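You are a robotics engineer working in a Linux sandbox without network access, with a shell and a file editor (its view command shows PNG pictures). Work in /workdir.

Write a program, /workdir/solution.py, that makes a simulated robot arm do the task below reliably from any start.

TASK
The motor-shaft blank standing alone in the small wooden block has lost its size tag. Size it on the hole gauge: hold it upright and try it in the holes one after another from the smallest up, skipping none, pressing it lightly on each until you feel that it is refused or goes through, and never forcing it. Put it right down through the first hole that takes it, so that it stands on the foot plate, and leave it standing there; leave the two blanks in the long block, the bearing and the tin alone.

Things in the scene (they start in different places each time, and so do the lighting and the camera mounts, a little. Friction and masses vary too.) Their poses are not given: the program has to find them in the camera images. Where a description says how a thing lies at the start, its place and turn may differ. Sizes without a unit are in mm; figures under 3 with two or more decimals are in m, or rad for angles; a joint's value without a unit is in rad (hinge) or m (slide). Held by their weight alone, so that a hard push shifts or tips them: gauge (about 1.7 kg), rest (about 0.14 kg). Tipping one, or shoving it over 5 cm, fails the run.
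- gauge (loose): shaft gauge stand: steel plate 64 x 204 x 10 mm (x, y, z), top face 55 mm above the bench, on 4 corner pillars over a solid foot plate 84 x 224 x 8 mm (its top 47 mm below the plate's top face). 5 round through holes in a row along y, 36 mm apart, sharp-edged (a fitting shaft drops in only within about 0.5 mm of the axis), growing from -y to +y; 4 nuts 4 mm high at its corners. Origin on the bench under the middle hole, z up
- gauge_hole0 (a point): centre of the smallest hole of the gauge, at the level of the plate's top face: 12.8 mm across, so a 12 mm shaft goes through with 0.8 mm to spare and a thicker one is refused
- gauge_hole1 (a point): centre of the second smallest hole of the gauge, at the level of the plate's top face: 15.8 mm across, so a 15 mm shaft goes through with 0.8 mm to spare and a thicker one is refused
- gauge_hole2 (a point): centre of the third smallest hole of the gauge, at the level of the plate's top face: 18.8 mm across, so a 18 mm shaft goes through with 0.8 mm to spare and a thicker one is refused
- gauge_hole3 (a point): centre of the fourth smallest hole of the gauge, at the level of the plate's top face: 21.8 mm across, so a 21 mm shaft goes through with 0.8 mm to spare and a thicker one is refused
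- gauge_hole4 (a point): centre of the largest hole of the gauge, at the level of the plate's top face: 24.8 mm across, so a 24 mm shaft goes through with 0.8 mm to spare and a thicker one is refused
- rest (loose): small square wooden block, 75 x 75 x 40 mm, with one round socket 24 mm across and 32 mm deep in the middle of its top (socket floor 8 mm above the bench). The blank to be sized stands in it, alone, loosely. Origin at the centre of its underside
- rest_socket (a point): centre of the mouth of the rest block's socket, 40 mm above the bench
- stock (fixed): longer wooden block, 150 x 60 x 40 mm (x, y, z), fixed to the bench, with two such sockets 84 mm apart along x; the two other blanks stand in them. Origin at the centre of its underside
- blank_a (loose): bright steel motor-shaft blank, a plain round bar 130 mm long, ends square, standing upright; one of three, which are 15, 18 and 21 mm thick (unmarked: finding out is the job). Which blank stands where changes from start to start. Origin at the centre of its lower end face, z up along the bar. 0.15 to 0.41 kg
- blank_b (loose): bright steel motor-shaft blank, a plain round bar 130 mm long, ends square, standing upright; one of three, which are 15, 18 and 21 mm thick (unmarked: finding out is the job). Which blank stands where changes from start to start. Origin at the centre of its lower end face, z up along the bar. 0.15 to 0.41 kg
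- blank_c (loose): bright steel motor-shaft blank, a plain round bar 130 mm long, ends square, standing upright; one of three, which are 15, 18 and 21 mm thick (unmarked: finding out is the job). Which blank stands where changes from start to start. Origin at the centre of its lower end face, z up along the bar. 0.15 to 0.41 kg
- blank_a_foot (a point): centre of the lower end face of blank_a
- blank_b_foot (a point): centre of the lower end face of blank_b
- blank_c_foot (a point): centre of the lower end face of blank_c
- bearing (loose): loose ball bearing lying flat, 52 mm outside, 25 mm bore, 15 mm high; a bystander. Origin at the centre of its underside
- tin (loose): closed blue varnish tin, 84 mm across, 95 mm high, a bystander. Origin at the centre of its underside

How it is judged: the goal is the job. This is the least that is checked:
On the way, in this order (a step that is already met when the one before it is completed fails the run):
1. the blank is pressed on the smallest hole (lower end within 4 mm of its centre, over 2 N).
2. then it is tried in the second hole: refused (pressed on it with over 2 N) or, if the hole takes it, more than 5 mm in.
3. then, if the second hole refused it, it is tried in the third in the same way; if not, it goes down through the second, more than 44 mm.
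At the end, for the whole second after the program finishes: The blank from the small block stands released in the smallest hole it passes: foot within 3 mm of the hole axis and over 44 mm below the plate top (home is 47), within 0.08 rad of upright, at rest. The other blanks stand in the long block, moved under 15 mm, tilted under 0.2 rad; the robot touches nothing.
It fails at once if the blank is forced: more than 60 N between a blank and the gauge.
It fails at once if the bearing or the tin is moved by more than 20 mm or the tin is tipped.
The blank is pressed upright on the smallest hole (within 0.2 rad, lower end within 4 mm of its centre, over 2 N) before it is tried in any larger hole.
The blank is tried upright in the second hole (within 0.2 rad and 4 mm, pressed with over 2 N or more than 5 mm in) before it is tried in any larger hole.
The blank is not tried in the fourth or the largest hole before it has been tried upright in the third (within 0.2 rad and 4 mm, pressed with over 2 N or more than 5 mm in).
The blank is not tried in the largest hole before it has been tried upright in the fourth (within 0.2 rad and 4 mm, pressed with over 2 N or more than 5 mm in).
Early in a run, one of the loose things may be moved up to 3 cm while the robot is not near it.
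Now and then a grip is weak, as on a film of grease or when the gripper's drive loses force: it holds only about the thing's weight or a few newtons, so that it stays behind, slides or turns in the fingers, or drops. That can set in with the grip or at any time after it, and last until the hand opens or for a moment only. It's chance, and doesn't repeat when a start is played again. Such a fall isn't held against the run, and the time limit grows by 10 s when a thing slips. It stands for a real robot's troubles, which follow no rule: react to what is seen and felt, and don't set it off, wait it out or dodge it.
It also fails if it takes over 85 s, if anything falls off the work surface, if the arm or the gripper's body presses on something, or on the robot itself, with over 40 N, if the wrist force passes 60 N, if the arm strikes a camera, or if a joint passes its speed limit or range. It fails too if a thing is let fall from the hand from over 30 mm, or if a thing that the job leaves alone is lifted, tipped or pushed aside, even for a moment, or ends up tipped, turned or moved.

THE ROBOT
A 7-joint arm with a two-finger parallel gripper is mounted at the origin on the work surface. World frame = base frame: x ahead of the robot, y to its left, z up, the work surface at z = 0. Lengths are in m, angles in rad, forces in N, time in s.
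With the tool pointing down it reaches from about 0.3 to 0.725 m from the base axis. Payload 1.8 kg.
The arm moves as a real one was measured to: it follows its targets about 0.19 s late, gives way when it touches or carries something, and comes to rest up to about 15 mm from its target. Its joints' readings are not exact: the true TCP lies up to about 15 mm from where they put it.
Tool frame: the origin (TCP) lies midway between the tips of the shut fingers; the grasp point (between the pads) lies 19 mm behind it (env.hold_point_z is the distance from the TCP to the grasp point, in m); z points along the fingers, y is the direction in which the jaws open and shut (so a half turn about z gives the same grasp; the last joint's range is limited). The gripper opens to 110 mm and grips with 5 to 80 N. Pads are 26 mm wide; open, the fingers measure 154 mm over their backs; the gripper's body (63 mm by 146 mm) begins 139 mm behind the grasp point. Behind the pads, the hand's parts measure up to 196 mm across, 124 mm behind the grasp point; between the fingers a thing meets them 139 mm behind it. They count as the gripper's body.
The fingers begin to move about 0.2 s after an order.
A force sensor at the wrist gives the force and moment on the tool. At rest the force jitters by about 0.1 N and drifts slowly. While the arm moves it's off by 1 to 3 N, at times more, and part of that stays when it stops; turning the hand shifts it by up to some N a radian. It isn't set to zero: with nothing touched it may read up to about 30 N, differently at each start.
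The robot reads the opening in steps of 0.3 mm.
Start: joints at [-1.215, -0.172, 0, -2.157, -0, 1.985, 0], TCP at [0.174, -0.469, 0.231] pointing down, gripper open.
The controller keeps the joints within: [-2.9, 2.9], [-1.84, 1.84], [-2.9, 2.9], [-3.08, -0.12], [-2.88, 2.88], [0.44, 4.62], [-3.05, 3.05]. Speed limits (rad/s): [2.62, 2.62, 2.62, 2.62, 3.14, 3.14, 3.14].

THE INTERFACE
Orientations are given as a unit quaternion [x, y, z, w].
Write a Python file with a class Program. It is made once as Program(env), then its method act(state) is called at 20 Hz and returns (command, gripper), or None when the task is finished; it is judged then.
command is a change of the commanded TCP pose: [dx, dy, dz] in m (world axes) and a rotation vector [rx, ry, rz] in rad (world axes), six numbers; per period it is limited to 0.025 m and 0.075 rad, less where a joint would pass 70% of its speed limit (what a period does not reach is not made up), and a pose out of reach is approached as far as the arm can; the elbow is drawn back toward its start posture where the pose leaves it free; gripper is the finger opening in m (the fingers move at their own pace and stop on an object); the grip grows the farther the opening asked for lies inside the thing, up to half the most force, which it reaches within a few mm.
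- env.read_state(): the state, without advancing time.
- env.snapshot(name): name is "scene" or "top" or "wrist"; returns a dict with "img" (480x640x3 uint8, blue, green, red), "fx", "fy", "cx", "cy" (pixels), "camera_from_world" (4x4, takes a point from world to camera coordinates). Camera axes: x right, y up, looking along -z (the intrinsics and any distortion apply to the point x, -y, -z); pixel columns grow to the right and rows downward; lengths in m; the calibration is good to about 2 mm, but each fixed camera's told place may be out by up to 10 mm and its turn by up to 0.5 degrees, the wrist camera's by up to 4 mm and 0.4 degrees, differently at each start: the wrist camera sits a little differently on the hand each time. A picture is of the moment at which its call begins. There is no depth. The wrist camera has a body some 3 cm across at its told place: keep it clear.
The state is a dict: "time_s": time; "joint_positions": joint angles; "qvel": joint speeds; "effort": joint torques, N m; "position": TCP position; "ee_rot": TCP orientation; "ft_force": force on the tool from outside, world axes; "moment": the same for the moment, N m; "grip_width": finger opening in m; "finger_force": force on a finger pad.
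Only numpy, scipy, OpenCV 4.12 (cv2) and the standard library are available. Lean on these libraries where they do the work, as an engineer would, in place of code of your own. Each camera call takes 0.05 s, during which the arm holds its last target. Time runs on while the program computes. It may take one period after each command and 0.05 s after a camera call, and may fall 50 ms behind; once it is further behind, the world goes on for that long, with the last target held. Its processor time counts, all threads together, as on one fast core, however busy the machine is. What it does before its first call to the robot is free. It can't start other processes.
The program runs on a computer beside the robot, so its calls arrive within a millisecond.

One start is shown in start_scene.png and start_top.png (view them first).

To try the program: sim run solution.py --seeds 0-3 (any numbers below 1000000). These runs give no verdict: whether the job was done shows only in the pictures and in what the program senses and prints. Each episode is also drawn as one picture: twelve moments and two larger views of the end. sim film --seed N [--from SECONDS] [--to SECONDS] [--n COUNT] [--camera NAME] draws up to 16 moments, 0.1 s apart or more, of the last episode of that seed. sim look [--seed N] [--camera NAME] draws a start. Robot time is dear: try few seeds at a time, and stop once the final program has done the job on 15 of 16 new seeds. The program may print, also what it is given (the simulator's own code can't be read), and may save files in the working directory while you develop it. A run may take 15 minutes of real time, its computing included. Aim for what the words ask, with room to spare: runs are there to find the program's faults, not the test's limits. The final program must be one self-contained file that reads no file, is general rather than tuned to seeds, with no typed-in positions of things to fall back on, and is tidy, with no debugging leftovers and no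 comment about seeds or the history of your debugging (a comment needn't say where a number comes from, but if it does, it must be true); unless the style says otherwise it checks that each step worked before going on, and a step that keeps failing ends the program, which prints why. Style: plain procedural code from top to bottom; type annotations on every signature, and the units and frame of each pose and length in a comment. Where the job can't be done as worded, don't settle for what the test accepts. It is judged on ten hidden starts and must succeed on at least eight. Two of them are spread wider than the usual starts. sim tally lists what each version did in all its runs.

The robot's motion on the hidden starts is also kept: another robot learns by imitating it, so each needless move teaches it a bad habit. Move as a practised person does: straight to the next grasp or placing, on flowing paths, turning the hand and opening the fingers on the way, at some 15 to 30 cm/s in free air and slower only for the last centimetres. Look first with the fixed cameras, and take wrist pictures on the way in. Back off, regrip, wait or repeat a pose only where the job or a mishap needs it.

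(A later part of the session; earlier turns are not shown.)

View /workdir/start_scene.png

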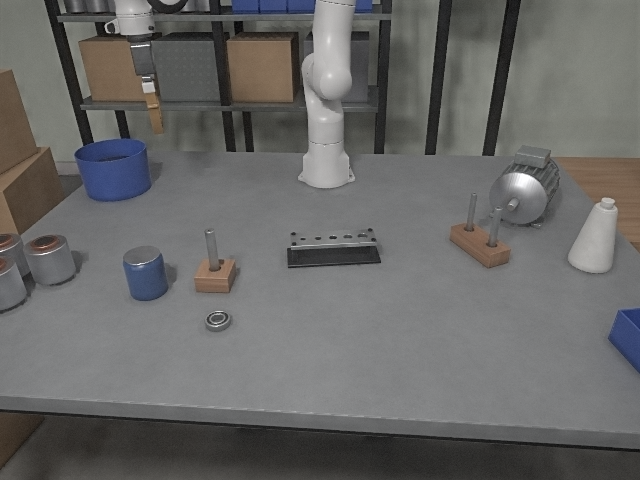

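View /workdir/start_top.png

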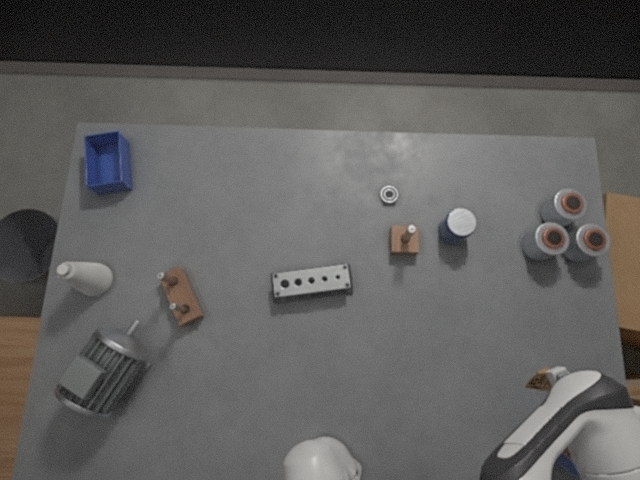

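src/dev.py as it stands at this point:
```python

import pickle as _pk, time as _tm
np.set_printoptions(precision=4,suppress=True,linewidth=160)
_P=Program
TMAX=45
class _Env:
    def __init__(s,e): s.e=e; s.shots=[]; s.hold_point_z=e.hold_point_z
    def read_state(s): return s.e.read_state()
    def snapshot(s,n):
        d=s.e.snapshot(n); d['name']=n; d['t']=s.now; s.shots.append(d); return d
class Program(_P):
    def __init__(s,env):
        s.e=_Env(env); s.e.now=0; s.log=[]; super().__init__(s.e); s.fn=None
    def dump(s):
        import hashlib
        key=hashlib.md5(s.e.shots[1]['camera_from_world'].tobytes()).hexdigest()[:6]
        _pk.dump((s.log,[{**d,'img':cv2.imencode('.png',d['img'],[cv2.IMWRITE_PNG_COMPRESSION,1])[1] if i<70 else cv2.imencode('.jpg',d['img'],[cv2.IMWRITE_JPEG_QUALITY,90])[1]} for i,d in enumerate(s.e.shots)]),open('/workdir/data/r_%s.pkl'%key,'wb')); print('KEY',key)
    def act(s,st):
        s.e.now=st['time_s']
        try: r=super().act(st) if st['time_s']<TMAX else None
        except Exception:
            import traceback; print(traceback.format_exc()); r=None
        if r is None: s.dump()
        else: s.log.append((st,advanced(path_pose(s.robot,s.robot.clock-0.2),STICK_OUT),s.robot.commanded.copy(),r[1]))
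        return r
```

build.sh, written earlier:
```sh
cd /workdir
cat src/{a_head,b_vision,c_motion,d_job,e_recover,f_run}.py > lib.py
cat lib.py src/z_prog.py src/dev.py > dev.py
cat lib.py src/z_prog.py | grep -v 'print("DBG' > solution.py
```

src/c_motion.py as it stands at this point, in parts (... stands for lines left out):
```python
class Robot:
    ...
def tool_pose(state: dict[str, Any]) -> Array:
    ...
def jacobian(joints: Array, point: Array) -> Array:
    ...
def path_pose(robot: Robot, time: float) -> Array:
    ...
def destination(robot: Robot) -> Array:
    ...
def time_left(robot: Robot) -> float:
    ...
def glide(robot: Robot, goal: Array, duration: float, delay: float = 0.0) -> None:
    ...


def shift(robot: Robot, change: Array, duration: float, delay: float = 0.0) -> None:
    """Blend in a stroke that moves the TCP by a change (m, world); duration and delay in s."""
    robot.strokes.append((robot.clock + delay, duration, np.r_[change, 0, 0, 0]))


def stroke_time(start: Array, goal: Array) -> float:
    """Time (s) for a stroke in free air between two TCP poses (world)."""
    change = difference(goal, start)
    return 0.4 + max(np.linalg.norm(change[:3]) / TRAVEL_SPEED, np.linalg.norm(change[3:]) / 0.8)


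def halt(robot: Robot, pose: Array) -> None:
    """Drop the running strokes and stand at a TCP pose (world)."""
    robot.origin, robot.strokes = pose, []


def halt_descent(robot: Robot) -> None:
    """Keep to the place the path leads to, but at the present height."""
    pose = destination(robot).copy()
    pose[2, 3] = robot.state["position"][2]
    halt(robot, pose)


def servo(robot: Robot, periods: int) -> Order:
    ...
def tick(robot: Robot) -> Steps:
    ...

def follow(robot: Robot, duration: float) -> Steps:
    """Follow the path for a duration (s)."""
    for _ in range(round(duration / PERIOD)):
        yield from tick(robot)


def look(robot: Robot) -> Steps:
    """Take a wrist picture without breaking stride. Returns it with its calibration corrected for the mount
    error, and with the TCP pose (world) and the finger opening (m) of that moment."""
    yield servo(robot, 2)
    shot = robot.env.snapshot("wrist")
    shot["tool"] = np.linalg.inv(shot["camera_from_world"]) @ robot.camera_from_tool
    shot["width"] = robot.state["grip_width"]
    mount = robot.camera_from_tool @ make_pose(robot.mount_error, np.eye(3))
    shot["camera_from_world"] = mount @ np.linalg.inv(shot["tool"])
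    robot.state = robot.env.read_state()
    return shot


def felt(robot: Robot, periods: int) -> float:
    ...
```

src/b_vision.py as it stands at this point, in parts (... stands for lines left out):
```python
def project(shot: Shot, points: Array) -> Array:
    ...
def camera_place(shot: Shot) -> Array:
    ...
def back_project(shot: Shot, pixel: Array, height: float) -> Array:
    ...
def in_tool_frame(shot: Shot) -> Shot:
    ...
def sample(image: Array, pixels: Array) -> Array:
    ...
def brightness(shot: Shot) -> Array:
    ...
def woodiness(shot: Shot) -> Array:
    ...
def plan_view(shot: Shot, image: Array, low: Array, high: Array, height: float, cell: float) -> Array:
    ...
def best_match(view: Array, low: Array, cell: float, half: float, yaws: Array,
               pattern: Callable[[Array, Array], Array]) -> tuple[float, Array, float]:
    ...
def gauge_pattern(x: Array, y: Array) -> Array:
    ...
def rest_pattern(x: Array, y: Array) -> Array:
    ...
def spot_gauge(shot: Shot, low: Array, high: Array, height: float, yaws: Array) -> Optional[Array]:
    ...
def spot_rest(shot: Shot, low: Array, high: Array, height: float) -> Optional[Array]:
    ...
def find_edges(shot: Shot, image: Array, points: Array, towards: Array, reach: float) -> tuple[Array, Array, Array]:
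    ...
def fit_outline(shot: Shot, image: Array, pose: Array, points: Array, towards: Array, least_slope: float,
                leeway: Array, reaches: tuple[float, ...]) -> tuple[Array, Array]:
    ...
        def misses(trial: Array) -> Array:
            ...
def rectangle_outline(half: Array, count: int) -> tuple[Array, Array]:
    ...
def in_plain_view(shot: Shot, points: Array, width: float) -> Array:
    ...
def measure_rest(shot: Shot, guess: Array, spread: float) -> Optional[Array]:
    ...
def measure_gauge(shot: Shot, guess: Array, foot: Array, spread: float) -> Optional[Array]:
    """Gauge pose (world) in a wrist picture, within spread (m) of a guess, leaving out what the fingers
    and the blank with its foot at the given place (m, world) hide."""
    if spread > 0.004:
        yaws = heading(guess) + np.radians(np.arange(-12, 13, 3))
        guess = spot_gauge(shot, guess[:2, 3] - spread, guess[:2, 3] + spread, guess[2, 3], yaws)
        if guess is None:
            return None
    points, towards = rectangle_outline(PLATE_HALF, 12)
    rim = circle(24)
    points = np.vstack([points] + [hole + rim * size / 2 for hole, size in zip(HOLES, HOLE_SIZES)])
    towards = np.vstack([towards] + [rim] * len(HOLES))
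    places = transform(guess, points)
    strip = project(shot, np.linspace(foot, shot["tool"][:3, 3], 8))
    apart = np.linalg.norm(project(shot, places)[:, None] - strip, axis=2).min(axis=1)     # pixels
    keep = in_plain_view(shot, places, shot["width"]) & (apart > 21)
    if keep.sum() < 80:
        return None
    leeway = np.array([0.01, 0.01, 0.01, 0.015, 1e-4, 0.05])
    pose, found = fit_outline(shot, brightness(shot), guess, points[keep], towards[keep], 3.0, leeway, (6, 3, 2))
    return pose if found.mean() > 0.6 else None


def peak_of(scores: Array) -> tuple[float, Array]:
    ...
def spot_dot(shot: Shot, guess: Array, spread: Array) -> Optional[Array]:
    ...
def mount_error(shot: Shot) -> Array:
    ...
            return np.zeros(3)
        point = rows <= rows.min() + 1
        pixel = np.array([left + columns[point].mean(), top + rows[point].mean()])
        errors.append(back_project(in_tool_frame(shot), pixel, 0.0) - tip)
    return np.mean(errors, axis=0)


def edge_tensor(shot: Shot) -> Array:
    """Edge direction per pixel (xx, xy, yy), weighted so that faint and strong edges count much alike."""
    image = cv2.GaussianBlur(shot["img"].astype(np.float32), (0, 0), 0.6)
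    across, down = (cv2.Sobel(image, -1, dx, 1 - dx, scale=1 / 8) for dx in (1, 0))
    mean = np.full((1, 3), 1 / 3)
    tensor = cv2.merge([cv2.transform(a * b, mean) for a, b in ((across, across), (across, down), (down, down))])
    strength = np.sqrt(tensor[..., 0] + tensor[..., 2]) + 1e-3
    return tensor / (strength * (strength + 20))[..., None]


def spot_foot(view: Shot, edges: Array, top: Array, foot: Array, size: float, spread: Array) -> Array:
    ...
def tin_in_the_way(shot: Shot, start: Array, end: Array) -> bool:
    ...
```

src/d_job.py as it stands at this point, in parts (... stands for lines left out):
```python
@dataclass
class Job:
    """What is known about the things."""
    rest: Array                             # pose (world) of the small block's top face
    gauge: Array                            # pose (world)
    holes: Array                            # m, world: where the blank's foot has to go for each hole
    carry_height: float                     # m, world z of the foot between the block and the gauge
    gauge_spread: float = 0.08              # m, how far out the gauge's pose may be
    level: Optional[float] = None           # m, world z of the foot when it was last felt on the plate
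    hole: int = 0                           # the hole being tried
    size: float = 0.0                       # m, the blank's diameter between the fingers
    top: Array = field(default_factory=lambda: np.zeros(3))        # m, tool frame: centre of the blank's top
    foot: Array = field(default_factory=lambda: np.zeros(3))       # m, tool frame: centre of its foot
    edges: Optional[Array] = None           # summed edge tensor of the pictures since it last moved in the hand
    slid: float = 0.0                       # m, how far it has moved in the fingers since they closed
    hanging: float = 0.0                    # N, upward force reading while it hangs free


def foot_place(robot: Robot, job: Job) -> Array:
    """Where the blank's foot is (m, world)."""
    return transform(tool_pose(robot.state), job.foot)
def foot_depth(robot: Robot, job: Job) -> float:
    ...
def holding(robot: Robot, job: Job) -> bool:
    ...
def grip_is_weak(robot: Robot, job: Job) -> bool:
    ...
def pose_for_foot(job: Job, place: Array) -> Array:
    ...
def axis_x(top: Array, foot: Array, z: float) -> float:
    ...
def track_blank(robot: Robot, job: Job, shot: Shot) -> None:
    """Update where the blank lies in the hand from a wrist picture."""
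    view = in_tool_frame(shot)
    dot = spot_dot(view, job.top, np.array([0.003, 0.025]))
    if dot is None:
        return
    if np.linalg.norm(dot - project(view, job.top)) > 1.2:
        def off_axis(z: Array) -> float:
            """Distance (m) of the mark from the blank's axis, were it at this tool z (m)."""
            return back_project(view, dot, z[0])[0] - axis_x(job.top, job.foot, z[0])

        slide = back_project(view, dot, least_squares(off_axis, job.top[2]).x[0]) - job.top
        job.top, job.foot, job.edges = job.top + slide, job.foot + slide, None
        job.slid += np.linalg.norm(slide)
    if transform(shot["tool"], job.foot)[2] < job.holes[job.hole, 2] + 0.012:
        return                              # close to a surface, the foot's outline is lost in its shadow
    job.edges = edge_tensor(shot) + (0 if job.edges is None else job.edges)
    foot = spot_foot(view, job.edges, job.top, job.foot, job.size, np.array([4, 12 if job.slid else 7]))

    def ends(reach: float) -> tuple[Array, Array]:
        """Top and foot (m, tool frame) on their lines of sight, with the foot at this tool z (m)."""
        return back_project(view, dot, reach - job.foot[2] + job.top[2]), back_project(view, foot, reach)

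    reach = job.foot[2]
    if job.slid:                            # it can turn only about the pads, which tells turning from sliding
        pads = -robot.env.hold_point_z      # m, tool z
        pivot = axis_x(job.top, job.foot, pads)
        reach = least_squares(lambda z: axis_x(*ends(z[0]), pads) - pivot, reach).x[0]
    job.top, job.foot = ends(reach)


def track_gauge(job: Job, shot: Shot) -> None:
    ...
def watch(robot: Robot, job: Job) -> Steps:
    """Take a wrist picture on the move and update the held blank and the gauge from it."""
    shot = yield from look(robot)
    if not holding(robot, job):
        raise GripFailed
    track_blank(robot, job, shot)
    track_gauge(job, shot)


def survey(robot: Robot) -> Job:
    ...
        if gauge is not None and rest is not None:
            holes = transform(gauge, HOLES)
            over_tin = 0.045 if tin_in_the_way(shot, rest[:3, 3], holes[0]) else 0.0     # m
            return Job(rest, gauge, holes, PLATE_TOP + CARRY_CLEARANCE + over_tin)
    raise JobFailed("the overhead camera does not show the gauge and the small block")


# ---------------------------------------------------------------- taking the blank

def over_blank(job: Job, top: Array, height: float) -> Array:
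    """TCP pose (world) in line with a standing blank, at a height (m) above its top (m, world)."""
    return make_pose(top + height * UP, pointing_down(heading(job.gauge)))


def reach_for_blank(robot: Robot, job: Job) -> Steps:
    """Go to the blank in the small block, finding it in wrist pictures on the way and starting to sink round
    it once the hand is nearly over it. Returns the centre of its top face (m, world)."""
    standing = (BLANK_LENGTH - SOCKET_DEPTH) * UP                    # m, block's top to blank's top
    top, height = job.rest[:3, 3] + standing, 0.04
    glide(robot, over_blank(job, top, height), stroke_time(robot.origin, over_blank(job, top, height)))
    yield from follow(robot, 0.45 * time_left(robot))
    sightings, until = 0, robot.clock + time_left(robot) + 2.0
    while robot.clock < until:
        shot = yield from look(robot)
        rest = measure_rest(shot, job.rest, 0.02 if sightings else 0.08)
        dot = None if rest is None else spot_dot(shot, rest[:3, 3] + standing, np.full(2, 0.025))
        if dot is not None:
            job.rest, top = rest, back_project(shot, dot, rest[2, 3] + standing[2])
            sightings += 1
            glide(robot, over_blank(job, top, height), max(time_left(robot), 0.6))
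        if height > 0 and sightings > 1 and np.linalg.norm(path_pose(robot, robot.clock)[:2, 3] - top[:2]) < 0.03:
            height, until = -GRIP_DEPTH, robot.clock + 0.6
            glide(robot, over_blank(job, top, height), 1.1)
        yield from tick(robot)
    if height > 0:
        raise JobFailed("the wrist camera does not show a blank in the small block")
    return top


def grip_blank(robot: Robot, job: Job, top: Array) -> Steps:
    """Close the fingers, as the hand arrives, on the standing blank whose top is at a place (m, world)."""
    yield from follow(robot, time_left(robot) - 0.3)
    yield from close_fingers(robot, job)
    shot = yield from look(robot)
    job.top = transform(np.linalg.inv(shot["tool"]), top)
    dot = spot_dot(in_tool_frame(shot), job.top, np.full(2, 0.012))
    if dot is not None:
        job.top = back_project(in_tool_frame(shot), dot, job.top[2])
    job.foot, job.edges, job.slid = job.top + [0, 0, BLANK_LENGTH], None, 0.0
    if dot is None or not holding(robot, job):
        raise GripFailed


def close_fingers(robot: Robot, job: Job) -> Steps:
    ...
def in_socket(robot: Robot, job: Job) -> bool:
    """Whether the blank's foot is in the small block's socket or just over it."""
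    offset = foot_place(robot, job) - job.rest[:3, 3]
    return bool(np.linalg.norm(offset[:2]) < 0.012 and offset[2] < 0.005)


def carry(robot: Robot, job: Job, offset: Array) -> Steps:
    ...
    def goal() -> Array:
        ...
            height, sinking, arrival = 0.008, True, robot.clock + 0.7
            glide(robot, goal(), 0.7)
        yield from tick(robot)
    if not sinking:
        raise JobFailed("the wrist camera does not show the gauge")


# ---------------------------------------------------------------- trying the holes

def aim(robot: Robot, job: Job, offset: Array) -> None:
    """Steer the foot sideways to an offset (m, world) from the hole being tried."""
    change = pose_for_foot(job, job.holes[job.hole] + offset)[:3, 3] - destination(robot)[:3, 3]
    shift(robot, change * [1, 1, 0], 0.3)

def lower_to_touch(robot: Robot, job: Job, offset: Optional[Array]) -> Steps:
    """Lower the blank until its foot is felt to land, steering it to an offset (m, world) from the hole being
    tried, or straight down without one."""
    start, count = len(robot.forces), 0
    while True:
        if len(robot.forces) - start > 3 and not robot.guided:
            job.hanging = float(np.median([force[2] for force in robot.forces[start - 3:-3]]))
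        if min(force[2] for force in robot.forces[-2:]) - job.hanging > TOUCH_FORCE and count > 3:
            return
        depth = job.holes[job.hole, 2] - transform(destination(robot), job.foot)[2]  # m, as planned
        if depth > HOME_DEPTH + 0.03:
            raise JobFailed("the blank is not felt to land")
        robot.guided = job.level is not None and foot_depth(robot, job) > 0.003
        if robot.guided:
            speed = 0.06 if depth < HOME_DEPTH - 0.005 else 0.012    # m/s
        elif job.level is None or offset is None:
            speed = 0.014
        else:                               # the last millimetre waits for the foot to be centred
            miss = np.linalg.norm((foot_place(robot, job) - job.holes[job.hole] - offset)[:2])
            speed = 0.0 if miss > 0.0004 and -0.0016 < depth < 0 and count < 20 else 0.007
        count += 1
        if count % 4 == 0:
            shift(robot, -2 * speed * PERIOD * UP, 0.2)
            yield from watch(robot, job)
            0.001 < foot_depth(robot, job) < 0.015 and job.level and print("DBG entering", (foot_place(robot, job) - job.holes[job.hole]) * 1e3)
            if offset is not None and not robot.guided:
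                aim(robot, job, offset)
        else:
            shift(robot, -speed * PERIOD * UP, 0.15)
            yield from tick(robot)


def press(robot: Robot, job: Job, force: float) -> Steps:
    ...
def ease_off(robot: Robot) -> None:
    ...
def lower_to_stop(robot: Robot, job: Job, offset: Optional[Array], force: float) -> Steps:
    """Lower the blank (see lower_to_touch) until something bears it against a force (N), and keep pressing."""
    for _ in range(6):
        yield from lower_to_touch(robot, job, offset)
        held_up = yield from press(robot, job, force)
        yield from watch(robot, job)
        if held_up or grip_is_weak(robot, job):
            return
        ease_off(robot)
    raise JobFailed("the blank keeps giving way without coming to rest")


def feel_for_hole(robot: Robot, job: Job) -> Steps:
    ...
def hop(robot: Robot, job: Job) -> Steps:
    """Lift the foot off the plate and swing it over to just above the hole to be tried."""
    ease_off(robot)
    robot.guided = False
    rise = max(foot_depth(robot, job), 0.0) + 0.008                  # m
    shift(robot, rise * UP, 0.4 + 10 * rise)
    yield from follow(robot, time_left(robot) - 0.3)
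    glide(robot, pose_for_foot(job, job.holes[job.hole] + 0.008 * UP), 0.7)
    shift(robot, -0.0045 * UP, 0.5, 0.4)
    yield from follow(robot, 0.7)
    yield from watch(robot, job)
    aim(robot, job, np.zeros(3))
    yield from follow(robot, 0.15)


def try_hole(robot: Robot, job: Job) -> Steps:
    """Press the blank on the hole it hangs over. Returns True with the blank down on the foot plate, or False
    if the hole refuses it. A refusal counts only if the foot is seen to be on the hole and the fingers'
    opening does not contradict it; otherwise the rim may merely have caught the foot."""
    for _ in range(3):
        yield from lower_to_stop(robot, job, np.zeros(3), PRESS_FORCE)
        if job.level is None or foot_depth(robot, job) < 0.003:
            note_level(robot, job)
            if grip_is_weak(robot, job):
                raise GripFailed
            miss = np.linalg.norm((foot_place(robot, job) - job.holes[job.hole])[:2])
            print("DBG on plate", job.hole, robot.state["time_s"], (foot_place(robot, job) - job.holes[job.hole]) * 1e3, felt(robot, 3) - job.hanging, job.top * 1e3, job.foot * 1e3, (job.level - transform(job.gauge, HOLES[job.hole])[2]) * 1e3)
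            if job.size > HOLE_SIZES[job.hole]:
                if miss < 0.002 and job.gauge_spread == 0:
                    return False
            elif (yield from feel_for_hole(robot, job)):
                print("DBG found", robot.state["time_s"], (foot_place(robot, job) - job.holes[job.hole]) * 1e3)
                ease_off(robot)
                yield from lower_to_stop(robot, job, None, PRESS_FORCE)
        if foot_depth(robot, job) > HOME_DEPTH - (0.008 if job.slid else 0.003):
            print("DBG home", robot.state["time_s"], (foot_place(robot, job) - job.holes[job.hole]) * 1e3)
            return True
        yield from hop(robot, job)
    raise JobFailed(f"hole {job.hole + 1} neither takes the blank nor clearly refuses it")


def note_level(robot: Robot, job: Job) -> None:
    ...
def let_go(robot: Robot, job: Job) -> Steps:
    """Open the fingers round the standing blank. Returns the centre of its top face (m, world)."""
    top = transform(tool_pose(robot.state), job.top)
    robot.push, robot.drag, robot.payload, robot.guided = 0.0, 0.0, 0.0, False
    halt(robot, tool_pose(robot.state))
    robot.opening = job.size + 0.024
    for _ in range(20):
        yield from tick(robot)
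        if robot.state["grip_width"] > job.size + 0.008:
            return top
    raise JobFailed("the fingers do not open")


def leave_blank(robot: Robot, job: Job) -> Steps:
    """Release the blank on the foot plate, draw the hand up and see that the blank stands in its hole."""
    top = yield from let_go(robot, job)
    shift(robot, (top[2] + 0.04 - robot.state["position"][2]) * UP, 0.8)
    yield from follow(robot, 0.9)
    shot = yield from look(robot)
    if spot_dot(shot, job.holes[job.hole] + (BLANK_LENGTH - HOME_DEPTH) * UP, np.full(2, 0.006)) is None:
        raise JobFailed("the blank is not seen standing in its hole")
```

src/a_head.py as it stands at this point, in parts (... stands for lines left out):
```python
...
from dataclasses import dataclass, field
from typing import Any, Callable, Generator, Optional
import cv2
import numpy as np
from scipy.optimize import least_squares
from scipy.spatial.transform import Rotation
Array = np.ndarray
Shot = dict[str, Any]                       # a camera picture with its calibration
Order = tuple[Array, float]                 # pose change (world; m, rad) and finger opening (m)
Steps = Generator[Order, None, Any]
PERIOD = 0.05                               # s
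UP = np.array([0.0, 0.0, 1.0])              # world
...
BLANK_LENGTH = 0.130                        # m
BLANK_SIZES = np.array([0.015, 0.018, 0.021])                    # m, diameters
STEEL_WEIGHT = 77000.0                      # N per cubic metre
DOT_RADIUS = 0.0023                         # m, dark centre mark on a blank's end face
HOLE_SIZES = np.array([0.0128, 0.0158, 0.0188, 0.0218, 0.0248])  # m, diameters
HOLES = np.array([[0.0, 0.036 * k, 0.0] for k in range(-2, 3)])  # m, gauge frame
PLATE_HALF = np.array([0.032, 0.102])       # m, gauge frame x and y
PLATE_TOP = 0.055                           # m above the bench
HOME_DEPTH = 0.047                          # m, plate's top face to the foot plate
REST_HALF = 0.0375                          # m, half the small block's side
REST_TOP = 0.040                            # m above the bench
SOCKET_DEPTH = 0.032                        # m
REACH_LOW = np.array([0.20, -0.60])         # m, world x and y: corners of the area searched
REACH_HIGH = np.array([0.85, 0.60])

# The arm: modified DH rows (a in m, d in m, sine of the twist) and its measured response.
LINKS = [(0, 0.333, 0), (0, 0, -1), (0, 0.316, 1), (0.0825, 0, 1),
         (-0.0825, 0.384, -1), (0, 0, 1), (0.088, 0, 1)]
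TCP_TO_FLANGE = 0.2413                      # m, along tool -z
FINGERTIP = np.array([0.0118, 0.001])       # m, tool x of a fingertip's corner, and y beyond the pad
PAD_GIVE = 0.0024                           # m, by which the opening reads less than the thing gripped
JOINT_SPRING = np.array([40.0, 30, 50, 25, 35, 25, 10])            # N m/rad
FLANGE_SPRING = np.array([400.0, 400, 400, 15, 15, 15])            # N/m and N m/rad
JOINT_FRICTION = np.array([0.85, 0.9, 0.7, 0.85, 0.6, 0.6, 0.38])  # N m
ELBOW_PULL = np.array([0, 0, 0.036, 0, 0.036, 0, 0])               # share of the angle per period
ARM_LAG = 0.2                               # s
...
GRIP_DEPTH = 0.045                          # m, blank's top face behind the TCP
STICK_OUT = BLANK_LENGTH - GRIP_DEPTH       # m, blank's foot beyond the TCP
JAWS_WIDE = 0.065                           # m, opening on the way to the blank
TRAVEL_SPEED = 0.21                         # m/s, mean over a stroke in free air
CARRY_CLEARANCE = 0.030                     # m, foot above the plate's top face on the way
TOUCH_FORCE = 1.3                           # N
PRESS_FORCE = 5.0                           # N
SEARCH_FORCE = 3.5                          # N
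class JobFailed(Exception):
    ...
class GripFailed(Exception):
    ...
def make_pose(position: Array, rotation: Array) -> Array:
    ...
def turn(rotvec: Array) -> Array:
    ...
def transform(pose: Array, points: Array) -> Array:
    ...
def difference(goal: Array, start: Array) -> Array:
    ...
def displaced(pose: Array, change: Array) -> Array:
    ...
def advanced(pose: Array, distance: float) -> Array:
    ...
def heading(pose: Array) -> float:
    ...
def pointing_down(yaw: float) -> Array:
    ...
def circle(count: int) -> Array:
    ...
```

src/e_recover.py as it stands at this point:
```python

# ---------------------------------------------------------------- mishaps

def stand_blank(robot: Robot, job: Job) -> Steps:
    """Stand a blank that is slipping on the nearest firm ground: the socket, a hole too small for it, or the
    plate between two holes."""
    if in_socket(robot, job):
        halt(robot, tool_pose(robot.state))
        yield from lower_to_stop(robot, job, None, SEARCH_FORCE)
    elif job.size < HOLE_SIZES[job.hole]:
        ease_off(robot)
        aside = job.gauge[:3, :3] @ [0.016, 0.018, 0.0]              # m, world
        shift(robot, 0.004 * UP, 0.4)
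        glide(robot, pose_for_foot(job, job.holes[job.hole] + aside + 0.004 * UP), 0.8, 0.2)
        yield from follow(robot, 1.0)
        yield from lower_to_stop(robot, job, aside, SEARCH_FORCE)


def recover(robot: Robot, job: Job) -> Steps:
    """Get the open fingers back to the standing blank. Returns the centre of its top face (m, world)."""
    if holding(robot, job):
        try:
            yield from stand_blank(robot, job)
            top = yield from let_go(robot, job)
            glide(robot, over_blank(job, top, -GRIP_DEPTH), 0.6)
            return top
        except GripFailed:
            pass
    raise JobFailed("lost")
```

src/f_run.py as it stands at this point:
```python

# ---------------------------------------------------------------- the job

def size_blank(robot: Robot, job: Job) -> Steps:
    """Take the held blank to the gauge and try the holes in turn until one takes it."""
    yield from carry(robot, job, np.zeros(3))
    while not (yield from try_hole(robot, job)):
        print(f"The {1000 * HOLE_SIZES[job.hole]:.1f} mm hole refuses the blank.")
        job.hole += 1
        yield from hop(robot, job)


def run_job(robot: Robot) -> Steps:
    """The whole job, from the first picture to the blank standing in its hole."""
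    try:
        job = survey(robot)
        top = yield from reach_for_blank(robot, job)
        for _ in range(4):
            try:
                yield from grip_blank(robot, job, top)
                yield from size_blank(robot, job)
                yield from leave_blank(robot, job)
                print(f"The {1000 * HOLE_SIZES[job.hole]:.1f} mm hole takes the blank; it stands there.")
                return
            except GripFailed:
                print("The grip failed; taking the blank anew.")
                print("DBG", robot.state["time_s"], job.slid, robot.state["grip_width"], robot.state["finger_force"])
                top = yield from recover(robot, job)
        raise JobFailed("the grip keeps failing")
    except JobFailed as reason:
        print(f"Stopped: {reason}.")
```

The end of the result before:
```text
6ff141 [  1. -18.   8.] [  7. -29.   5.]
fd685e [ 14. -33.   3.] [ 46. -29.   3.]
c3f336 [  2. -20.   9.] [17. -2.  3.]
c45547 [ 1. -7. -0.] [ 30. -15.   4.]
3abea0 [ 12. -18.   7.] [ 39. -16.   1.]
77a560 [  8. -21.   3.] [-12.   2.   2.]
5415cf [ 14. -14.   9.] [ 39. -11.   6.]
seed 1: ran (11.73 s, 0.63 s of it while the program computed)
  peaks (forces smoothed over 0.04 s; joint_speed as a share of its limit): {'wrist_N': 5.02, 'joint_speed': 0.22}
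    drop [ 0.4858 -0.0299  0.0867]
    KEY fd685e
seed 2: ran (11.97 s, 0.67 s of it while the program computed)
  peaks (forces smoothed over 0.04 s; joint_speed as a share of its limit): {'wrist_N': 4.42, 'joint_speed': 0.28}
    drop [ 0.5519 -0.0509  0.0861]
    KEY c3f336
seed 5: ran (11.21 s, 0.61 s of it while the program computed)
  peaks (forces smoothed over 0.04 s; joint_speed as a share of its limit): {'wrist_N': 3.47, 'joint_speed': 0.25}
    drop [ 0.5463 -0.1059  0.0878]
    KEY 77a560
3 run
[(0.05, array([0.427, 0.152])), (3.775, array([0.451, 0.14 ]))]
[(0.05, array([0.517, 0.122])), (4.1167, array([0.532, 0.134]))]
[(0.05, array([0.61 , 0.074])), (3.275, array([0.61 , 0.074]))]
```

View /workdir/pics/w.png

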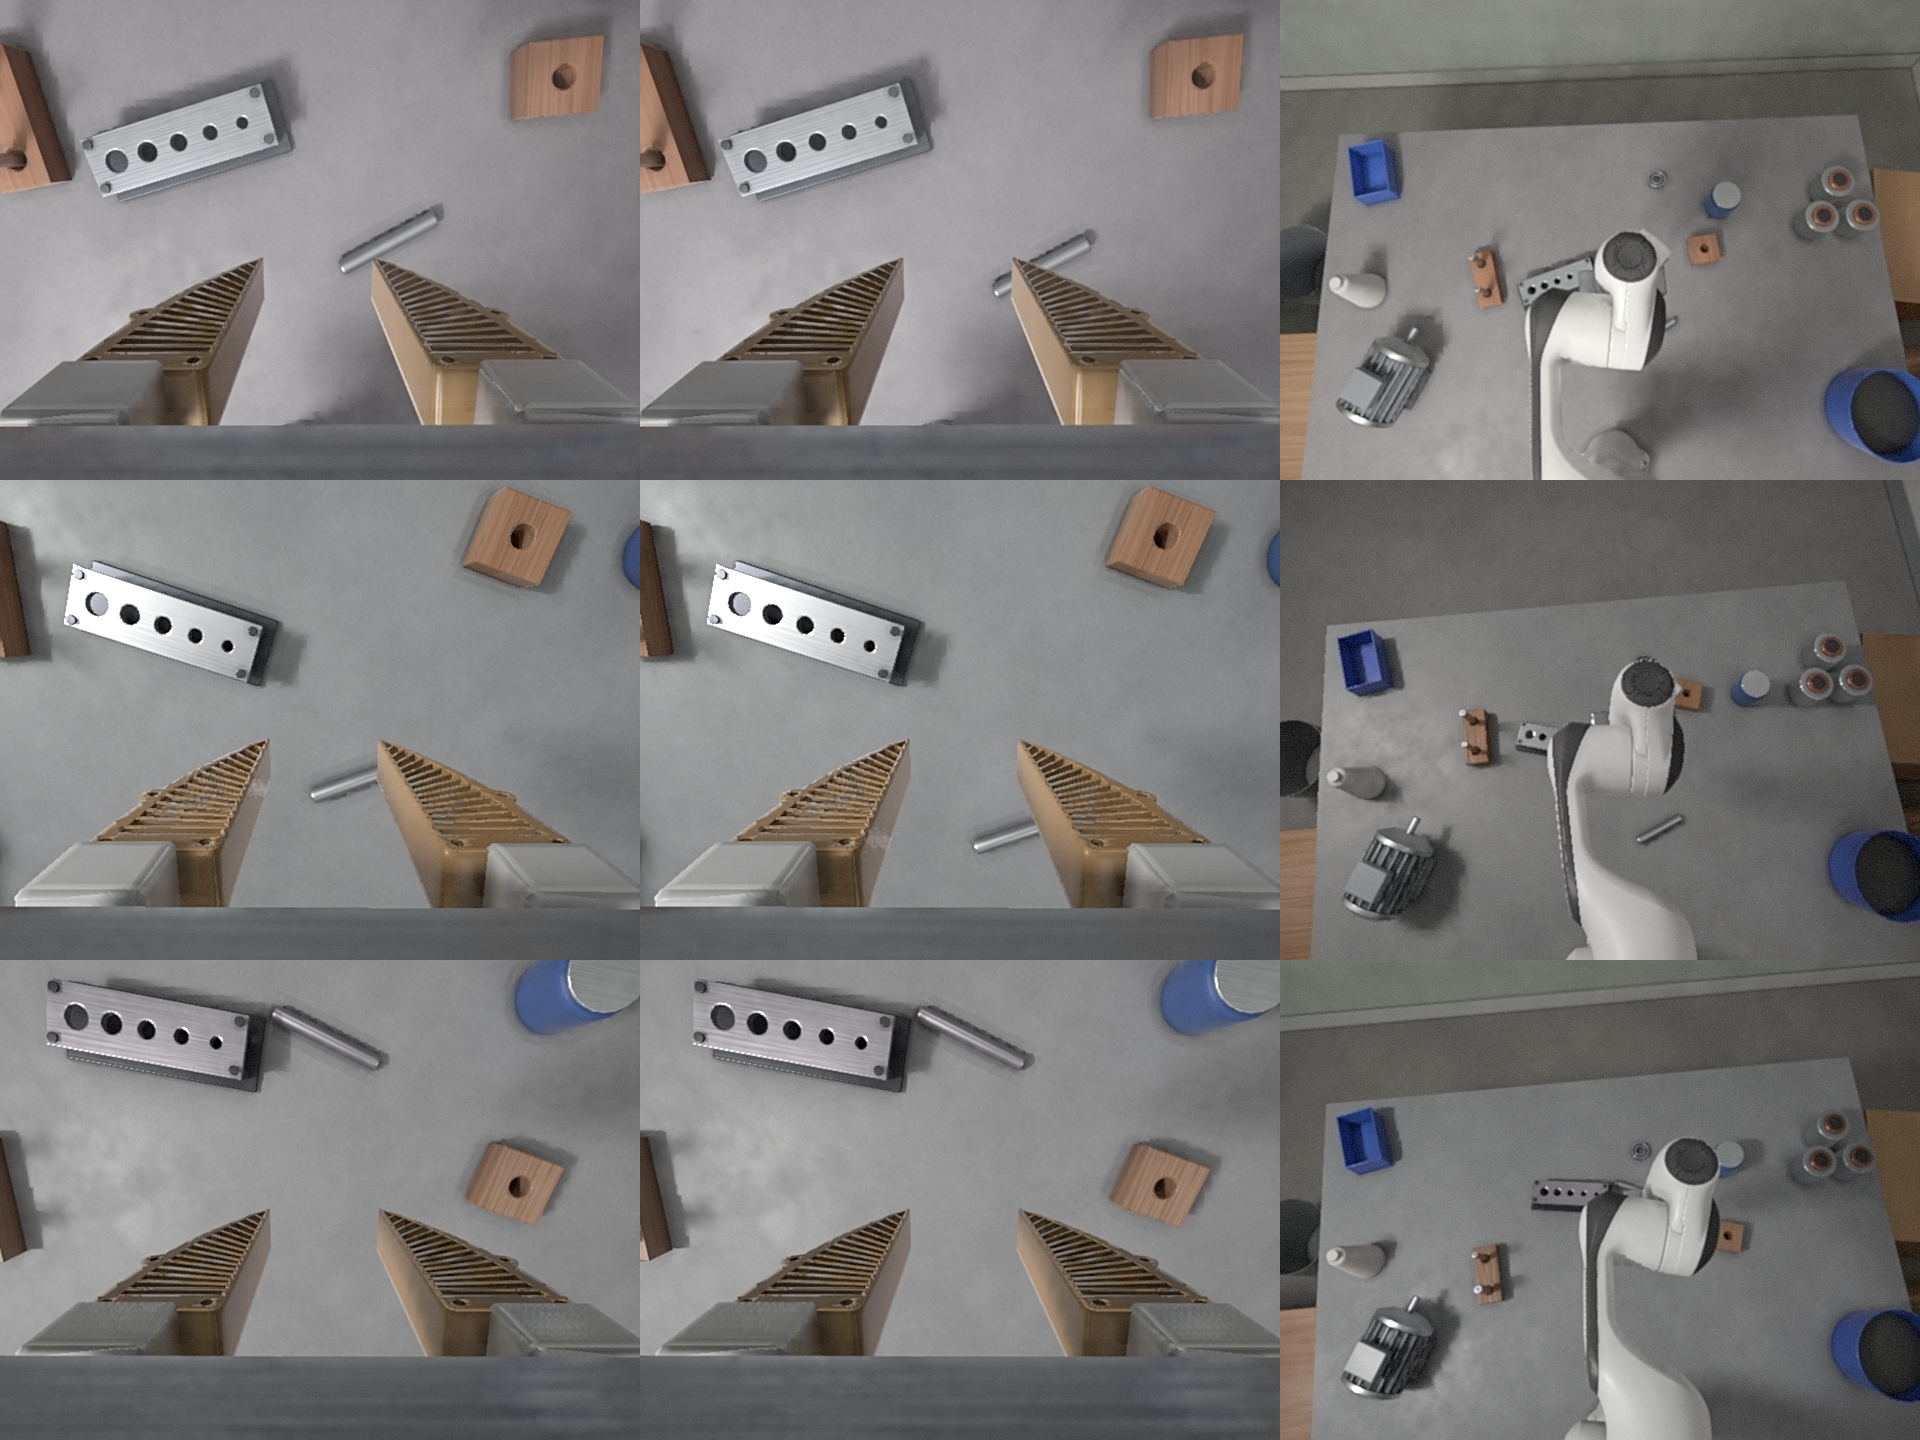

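```bash
cd /workdir; python3 - <<'E'
def sub(f,*pairs):
    s=open('src/'+f).read()
    for a,b in pairs:
        assert s.count(a)==1,(f,a,s.count(a)); s=s.replace(a,b)
    open('src/'+f,'w').write(s)
sub('c_motion.py',('''def look(robot: Robot) -> Steps:
    """Take a wrist picture without breaking stride. Returns it with its calibration corrected for the mount
    error, and with the TCP pose (world) and the finger opening (m) of that moment."""
    yield servo(robot, 2)
    shot = robot.env.snapshot("wrist")
''','''def picture(robot: Robot, camera: str) -> Steps:
    """Take a picture without breaking stride, and return it."""
    yield servo(robot, 2)
    shot = robot.env.snapshot(camera)
    robot.state = robot.env.read_state()
    return shot


def look(robot: Robot) -> Steps:
    """Take a wrist picture. Returns it with its calibration corrected for the mount error, and with the
    TCP pose (world) and the finger opening (m) of that moment."""
    shot = yield from picture(robot, "wrist")
'''),('''shot["tool"])
    robot.state = robot.env.read_state()
''','''shot["tool"])
'''),('''def stroke_time''','''def steer(robot: Robot, goal: Array) -> None:
    """Bend the running path, in its own time if that is gentle enough, to end at a TCP pose (world)."""
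    glide(robot, goal, max(time_left(robot), stroke_time(destination(robot), goal) + 0.1))


def stroke_time'''),('''def halt_descent''','''def relax(robot: Robot) -> None:
    """Exert no force of any kind on account of the blank."""
    robot.push, robot.drag, robot.payload, robot.guided = 0.0, 0.0, 0.0, False


def halt_descent'''))
sub('b_vision.py',('''def edge_tensor(shot: Shot) -> Array:
    """Edge direction per pixel (xx, xy, yy), weighted so that faint and strong edges count much alike."""''','''def edge_tensor(shot: Shot, gauge: Array) -> Array:
    """Edge direction per pixel (xx, xy, yy), weighted so that faint and strong edges count much alike.
    The rims of the holes of the gauge at this pose (world) are left out: they look like a blank's foot."""'''),
('''    return tensor / (strength * (strength + 20))[..., None]''','''    weight = 1 / (strength * (strength + 20))
    for hole, size in zip(HOLES, HOLE_SIZES):
        rim = project(shot, transform(gauge, hole + circle(24) * size / 2))
        cv2.polylines(weight, [rim.round().astype(np.int32)], True, 0.0, 3)
    return tensor * weight[..., None]'''))
sub('d_job.py',
('''    slid: float''','''    foot_spread: int = 0                    # pixels, how far up or down the picture the foot may be from there
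    slid: float'''),
('''    gauge_spread: float''','''    overhead_error: Array = field(default_factory=lambda: np.zeros(3))   # m, world: overhead minus wrist view
    gauge_spread: float'''),
("        job.slid += np.linalg.norm(slide)\n","        job.slid, job.foot_spread = job.slid + np.linalg.norm(slide), 12\n"),
("edge_tensor(shot) +","edge_tensor(shot, job.gauge) +"),
("np.array([4, 12 if job.slid else 7])","np.array([3, job.foot_spread])"),
("> 0.22:","> 0.3:"),
('''    track_blank(robot, job, shot)
    track_gauge(job, shot)
''','''    track_gauge(job, shot)
    track_blank(robot, job, shot)
'''),
('''

# ---------------------------------------------------------------- taking''','''

def review_gauge(robot: Robot, job: Job) -> Steps:
    """Look from overhead whether the gauge has been moved, allowing for that camera's error."""
    shot = yield from picture(robot, "top")
    place = job.gauge[:2, 3]
    gauge = spot_gauge(shot, place - 0.045, place + 0.045, PLATE_TOP, heading(job.gauge) + NEARBY_YAWS)
    job.gauge = displaced(job.gauge if gauge is None else gauge, np.r_[-job.overhead_error[:2], 0, 0, 0, 0])
    job.holes = transform(job.gauge, HOLES)


# ---------------------------------------------------------------- taking'''),
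('''    yield from follow(robot, 0.45 * time_left(robot))
''','''    yield from follow(robot, 0.42 * time_left(robot))
    shot = yield from picture(robot, "top")
    rest = spot_rest(shot, top[:2] - 0.045, top[:2] + 0.045, REST_TOP)
    overhead = (job.rest if rest is None else rest)[:3, 3]           # m, world
    print("DBG rest moved", robot.clock, None if rest is None else (overhead - job.rest[:3, 3]) * 1e3)
'''),
("glide(robot, over_blank(job, top, height), max(time_left(robot), 0.6))","steer(robot, over_blank(job, top, height))"),
('''in the small block")
    return top
''','''in the small block")
    job.overhead_error = overhead - job.rest[:3, 3]
    return top
'''),
("    yield from follow(robot, time_left(robot) - 0.3)\n    yield from close_fingers","    yield from follow(robot, time_left(robot) - 0.35)\n    yield from close_fingers"),
('''    if dot is None or not holding(robot, job):
''','''    job.foot_spread = 7 if in_socket(robot, job) else 3              # on flat ground it cannot lean
    if dot is None or not holding(robot, job):
'''),
("np.linalg.norm(offset[:2]) < 0.012 and offset[2] < 0.005","np.linalg.norm(offset[:2]) < 0.025 and offset[2] < 0.0"),
("speed = 0.014","speed = 0.018"),
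("        if held_up or grip_is_weak(robot, job):","        halfway = robot.guided and foot_depth(robot, job) < HOME_DEPTH - 0.008\n        if held_up or (grip_is_weak(robot, job) and not halfway):"),
("miss < 0.002 and","miss < 0.0025 and"),
("    robot.push, robot.drag, robot.payload, robot.guided = 0.0, 0.0, 0.0, False\n","    relax(robot)\n"),
)
s=open('src/d_job.py').read()
a=s.index("def carry");b=s.index("# ---------------------------------------------------------------- trying")
s=s[:a]+'''def carry(robot: Robot, job: Job) -> Steps:
    """Lift the blank and bring it in one arc to just above the hole to be tried."""
    foot = foot_place(robot, job)
    far = np.linalg.norm(job.holes[job.hole, :2] - foot[:2]) > 0.06
    height = job.carry_height - PLATE_TOP if far else 0.022          # m above the plate
    rise = max(job.holes[job.hole, 2] + height - foot[2], 0.0)       # m
    robot.payload = BLANK_LENGTH * np.pi / 4 * job.size ** 2 * STEEL_WEIGHT
    shift(robot, rise * UP, 0.5 + 6 * rise)
    clear = robot.clock + 0.5 * time_left(robot)                     # s, when the foot has left the socket
    until, sinking = robot.clock + 8.0, False
    while robot.clock < until:
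        yield from watch(robot, job)
        if in_socket(robot, job) and grip_is_weak(robot, job):
            raise GripFailed
        if robot.clock < clear:
            continue
        remaining = np.linalg.norm(job.holes[job.hole, :2] - transform(path_pose(robot, robot.clock), job.foot)[:2])
        if not sinking and job.gauge_spread == 0 and remaining < 0.02 and robot.clock > clear + 0.3:
            height, sinking, until = 0.010, True, robot.clock + 0.6
            glide(robot, pose_for_foot(job, job.holes[job.hole] + height * UP), 0.8)
        else:
            steer(robot, pose_for_foot(job, job.holes[job.hole] + height * UP))
        yield from tick(robot)
    if not sinking:
        raise JobFailed("the wrist camera does not show the gauge")


'''+s[b:]
open('src/d_job.py','w').write(s)
sub('b_vision.py',("        yaws = heading(guess) + np.radians(np.arange(-12, 13, 3))\n","        yaws = heading(guess) + NEARBY_YAWS\n"))
sub('a_head.py',("\n# The arm:","NEARBY_YAWS = np.radians(np.arange(-15, 16, 3))                  # rad, tried round a known heading\n\n# The arm:"))
E
cat > src/e_recover.py <<'E'

# ---------------------------------------------------------------- mishaps

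def stand_blank(robot: Robot, job: Job) -> Steps:
    """Stand a blank that is slipping on the nearest firm ground: the socket, a hole too small for it, or the
    plate between two holes."""
    if in_socket(robot, job):
        halt(robot, tool_pose(robot.state))
        yield from lower_to_stop(robot, job, None, SEARCH_FORCE)
    elif job.size < HOLE_SIZES[job.hole]:
        ease_off(robot)
        aside = job.gauge[:3, :3] @ [0.016, 0.018, 0.0]              # m, world
        shift(robot, 0.005 * UP, 0.4)
        glide(robot, pose_for_foot(job, job.holes[job.hole] + aside + 0.005 * UP), 0.8, 0.2)
        yield from follow(robot, 1.0)
        yield from lower_to_stop(robot, job, aside, SEARCH_FORCE)
        note_level(robot, job)


def find_standing(robot: Robot, job: Job, drop: Array) -> Steps:
    """Look from two sides for the blank standing near where its foot was lost (m, world).
    Returns the centre of its top face (m, world), or None."""
    plate = job.holes[job.hole, 2]          # m, world z
    shift(robot, max(plate + BLANK_LENGTH + 0.03 - destination(robot)[2, 3], 0.0) * UP, 0.7)
    shots = []
    for side in (-0.025, 0.025):            # m, world y
        goal = over_blank(job, np.array([drop[0], drop[1] + side, plate + BLANK_LENGTH]), 0.03)
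        glide(robot, goal, stroke_time(destination(robot), goal), max(time_left(robot) - 0.3, 0.0))
        yield from follow(robot, time_left(robot) + 0.1)
        shots.append((yield from look(robot)))
    feet = [job.rest[:3, 3] - SOCKET_DEPTH * UP, job.holes[job.hole] - HOME_DEPTH * UP,
            np.r_[drop[:2], plate], np.r_[drop[:2], plate - PLATE_TOP]]              # m, world
    for top in (foot + BLANK_LENGTH * UP for foot in feet if np.linalg.norm(foot[:2] - drop[:2]) < 0.08):
        dots = [spot_dot(shot, top, np.full(2, 0.03)) for shot in shots]
        if all(dot is not None for dot in dots):
            first, second = (back_project(shot, dot, top[2]) for shot, dot in zip(shots, dots))
            if np.linalg.norm(first - second) < 0.003:
                return (first + second) / 2
    return None


def stands_home(job: Job, top: Array) -> bool:
    """Whether a blank with its top at this place (m, world) is down in the hole being tried."""
    home = job.holes[job.hole] + (BLANK_LENGTH - HOME_DEPTH) * UP
    return job.size < HOLE_SIZES[job.hole] and bool(np.linalg.norm(top - home) < 0.007)


def recover(robot: Robot, job: Job) -> Steps:
    """After a failed grip, get the blank standing and the fingers open.
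    Returns the centre of its top face (m, world)."""
    if holding(robot, job):
        try:
            yield from stand_blank(robot, job)
            return (yield from let_go(robot, job))
        except GripFailed:
            pass
    drop = foot_place(robot, job)
    relax(robot)
    halt(robot, path_pose(robot, robot.clock))
    robot.opening = JAWS_WIDE
    top = yield from find_standing(robot, job, drop)
    if top is None:
        raise JobFailed("the blank has fallen over")
    return top


def return_to_blank(robot: Robot, job: Job, top: Array) -> Steps:
    """Start the open fingers on their way round the blank whose top is near a place (m, world).
    Returns that place as seen afresh."""
    if destination(robot)[2, 3] > top[2]:
        steer(robot, over_blank(job, top, 0.02))
    yield from follow(robot, time_left(robot) - 0.2)
    shot = yield from look(robot)
    dot = spot_dot(shot, top, np.full(2, 0.012))
    if dot is not None:
        top = back_project(shot, dot, top[2])
    goal = over_blank(job, top, -GRIP_DEPTH)
    glide(robot, goal, stroke_time(destination(robot), goal) + 0.2)
    return top

E
cat > src/f_run.py <<'E'

# ---------------------------------------------------------------- the job

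def size_blank(robot: Robot, job: Job) -> Steps:
    """Take the held blank to the gauge and try the holes in turn until one takes it."""
    yield from carry(robot, job)
    while not (yield from try_hole(robot, job)):
        print(f"The {1000 * HOLE_SIZES[job.hole]:.1f} mm hole refuses the blank.")
        job.hole += 1
        yield from hop(robot, job)


def do_job(robot: Robot) -> Steps:
    """The whole job, from the first picture to the blank standing in its hole."""
    job = survey(robot)
    top = yield from reach_for_blank(robot, job)
    yield from review_gauge(robot, job)
    print("DBG gauge guess", job.gauge[:3, 3])
    for _ in range(4):
        try:
            yield from grip_blank(robot, job, top)
            yield from size_blank(robot, job)
            top = yield from let_go(robot, job)
        except GripFailed:
            print("The grip has failed.")
            print("DBG", robot.state["time_s"], job.slid, robot.state["grip_width"], robot.state["finger_force"], foot_place(robot, job))
            top = yield from recover(robot, job)
        if stands_home(job, top):
            yield from leave_blank(robot, job, top)
            print(f"The {1000 * HOLE_SIZES[job.hole]:.1f} mm hole takes the blank; it stands there.")
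            print("DBG gauge", job.gauge[:3, 3], robot.state["time_s"])
            return
        top = yield from return_to_blank(robot, job, top)
    raise JobFailed("the grip keeps failing")


def run_job(robot: Robot) -> Steps:
    """Do the job, or say why not."""
    try:
        yield from do_job(robot)
    except JobFailed as reason:
        print(f"Stopped: {reason}.")

E
python3 - <<'E'
s=open('/workdir/src/d_job.py').read()
a=s.index("def leave_blank")
s=s[:a]+'''def leave_blank(robot: Robot, job: Job, top: Array) -> Steps:
    """Draw the open hand up clear of the blank's top (m, world) and see that the blank stands in its hole."""
    shift(robot, max(top[2] + 0.04 - destination(robot)[2, 3], 0.0) * UP, 0.8)
    yield from follow(robot, 0.9)
    shot = yield from look(robot)
    dot = spot_dot(shot, top, np.full(2, 0.012))
    if dot is None or not stands_home(job, back_project(shot, dot, top[2])):
        raise JobFailed("the blank is not seen standing in its hole")

'''
r=open('/workdir/src/e_recover.py').read()
a=r.index("def stands_home");b=r.index("def recover")
s=s.replace("def leave_blank",r[a:b].replace("return job.size < HOLE_SIZES[job.hole] and bool(np.linalg.norm(top - home) < 0.007)","return bool(np.linalg.norm(top[:2] - home[:2]) < 0.006 and abs(top[2] - home[2]) < 0.010)")+"def leave_blank")
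open('/workdir/src/d_job.py','w').write(s);open('/workdir/src/e_recover.py','w').write(r[:a]+r[b:])
E
sed -i 's/, job.top \* 1e3, job.foot \* 1e3,/, (job.foot - job.top)[:2] * 1e3,/' src/d_job.py
bash build.sh; sim run dev.py --seeds 6-13 | grep -v -e drawn -e printed -e refuses
```

```text
seed 6: ran (15.9 s, 1.1 s of it while the program computed)
  peaks (forces smoothed over 0.04 s; joint_speed as a share of its limit): {'wrist_N': 2.99, 'joint_speed': 0.35}
    DBG rest moved 1.3500000000000005 [-1. -1.  0.]
    DBG gauge guess [ 0.4695 -0.0512  0.055 ]
    DBG on plate 0 8.075 [1.3053 0.4018 0.    ] 4.465839383096493 [ 2.74   -0.0135] -2.012829232407809
    DBG entering [ 0.0082 -0.0192 -1.1136]
    DBG entering [-0.0596 -0.0016 -3.1304]
    DBG entering [ 0.4229 -0.1341 -6.1058]
    DBG home 12.275 [  1.0979  -0.3397 -47.0367]
    The 15.8 mm hole takes the blank; it stands there.
    DBG gauge [ 0.471  -0.0424  0.0607] 13.575
    KEY 5415cf
seed 7: ran (16.76 s, 1.11 s of it while the program computed)
  peaks (forces smoothed over 0.04 s; joint_speed as a share of its limit): {'wrist_N': 3.78, 'joint_speed': 0.21}
    DBG rest moved 1.2500000000000004 [ 2. -1.  0.]
    DBG gauge guess [0.4852 0.161  0.055 ]
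    DBG on plate 0 8.6583 [ 1.7188  0.3808 -0.    ] 3.7713855493543047 [2.852  1.7629] -3.343876830496299
    DBG entering [ 0.0805  0.2922 -7.5178]
    DBG home 13.1083 [  0.6688  -1.1076 -46.9242]
    The 15.8 mm hole takes the blank; it stands there.
    DBG gauge [0.4922 0.1764 0.0595] 14.4083
    KEY 11315c
seed 8: ran (15.93 s, 1.18 s of it while the program computed)
  peaks (forces smoothed over 0.04 s; joint_speed as a share of its limit): {'wrist_N': 4.18, 'joint_speed': 0.18}
    DBG rest moved 1.3000000000000005 [-1.  2.  0.]
    DBG gauge guess [0.5228 0.0971 0.055 ]
    DBG on plate 0 7.8583 [ 0.2533 -0.2615 -0.    ] 5.984544579247082 [0.9149 0.562 ] 1.6615504947750241
    DBG entering [ 0.0686 -0.0398 -2.0578]
    DBG entering [ 0.109  -0.0957 -3.741 ]
    DBG entering [  0.2222   0.1657 -10.2768]
    DBG home 12.3083 [  0.6811   0.4378 -46.9451]
    The 15.8 mm hole takes the blank; it stands there.
    DBG gauge [0.5228 0.106  0.0591] 13.6083
    KEY c5160e
seed 9: ran (17.92 s, 1.12 s of it while the program computed)
  peaks (forces smoothed over 0.04 s; joint_speed as a share of its limit): {'wrist_N': 5.5, 'joint_speed': 0.31}
    DBG rest moved 1.0000000000000002 [-1. -1.  0.]
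    DBG gauge guess [ 0.6642 -0.086   0.055 ]
    DBG on plate 0 7.3167 [ 1.1115 -2.058  -0.    ] 5.545574839181292 [1.4321 0.723 ] -0.589680107019
    DBG on plate 1 10.0167 [ 0.2199 -0.1277  0.    ] 4.975970054382184 [1.4321 0.723 ] -1.582713111284946
    DBG entering [-0.4434 -0.1157 -1.5401]
    DBG entering [-0.3211 -0.1467 -2.9872]
    DBG entering [-0.3104 -0.1775 -4.8877]
    DBG home 14.2667 [  0.8334  -0.7163 -47.0087]
    The 18.8 mm hole takes the blank; it stands there.
    DBG gauge [ 0.666  -0.0792  0.0612] 15.5667
    KEY 9e741f
seed 10: ran (18.42 s, 1.23 s of it while the program computed)
  peaks (forces smoothed over 0.04 s; joint_speed as a share of its limit): {'wrist_N': 3.83, 'joint_speed': 0.21}
    DBG rest moved 0.9500000000000002 [ 2. -1.  0.]
    DBG gauge guess [0.6124 0.0751 0.055 ]
    DBG on plate 0 7.6667 [ 0.8737 -1.461   0.    ] 5.1701526925058 [1.5873 0.7986] 0.4736044777120807
    DBG on plate 1 10.4667 [0.7729 0.015  0.    ] 5.933974653764779 [1.5873 0.7986] 0.870312930965407
    DBG entering [ 0.251  -0.0224 -2.4332]
    DBG entering [ 0.1228  0.0755 -4.3248]
    DBG entering [  0.3797  -0.0529 -13.3574]
    DBG home 14.6667 [  0.943   -0.3584 -46.8294]
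    The 18.8 mm hole takes the blank; it stands there.
    DBG gauge [0.6296 0.0683 0.0573] 15.9667
    KEY 6176c3
seed 11: ran (21.17 s, 1.32 s of it while the program computed)
  peaks (forces smoothed over 0.04 s; joint_speed as a share of its limit): {'wrist_N': 4.84, 'joint_speed': 0.25}
    DBG rest moved 1.0500000000000003 [ 2. -1.  0.]
    DBG gauge guess [ 0.4471 -0.0792  0.055 ]
    DBG on plate 0 7.475 [1.4616 0.3343 0.    ] 3.7694685130524896 [2.5216 0.9892] -1.1679488498163095
    DBG on plate 1 10.225 [ 0.371 -0.339  0.   ] 4.094790630349635 [2.5216 0.9892] -1.685745658526569
    DBG on plate 2 12.925 [ 0.4282 -0.1263 -0.    ] 4.222976967817603 [2.5216 0.9892] -1.8398395421989968
    DBG entering [ 0.045  -0.1048 -1.7175]
    DBG entering [ 0.0183 -0.0871 -3.3627]
    DBG entering [ 0.5666 -0.1952 -6.4386]
    DBG home 17.325 [  1.1549  -1.1115 -46.9681]
    The 21.8 mm hole takes the blank; it stands there.
    DBG gauge [ 0.4422 -0.0427  0.0572] 18.625
    KEY edf011
seed 12: ran (12.9 s, 0.85 s of it while the program computed)
  peaks (forces smoothed over 0.04 s; joint_speed as a share of its limit): {'wrist_N': 2.9, 'joint_speed': 0.17}
    DBG rest moved 1.0000000000000002 [-1. -1.  0.]
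    DBG gauge guess [0.472  0.0161 0.055 ]
    The grip has failed.
    DBG 7.2583 0.003632682124347833 0.010674999999999999 40.00001275213435 [ 0.4581 -0.0456  0.0578]
    The grip has failed.
    DBG 8.9083 0.0 0.00488 0.0 [ 0.4522 -0.0429  0.0578]
    Stopped: the blank has fallen over.
    KEY 821265
seed 13: ran (18.74 s, 1.14 s of it while the program computed)
  peaks (forces smoothed over 0.04 s; joint_speed as a share of its limit): {'wrist_N': 3.73, 'joint_speed': 0.17}
    DBG rest moved 1.2500000000000004 [ 2. -1.  0.]
    DBG gauge guess [0.5842 0.1548 0.055 ]
    DBG on plate 0 7.9667 [ 0.9198 -0.6949 -0.    ] 5.060986497021638 [ 2.9199 -0.1529] 0.26278816299974556
    DBG on plate 1 10.9167 [ 0.6174 -0.0748  0.    ] 5.898293061524287 [ 2.9199 -0.1529] 0.1866487669880193
    DBG entering [ 0.3417  0.1454 -7.4524]
    DBG home 15.0667 [  1.3164  -0.1698 -46.7977]
    The 18.8 mm hole takes the blank; it stands there.
    DBG gauge [0.5885 0.1599 0.0617] 16.3667
    KEY 34e9b8
8 run
```

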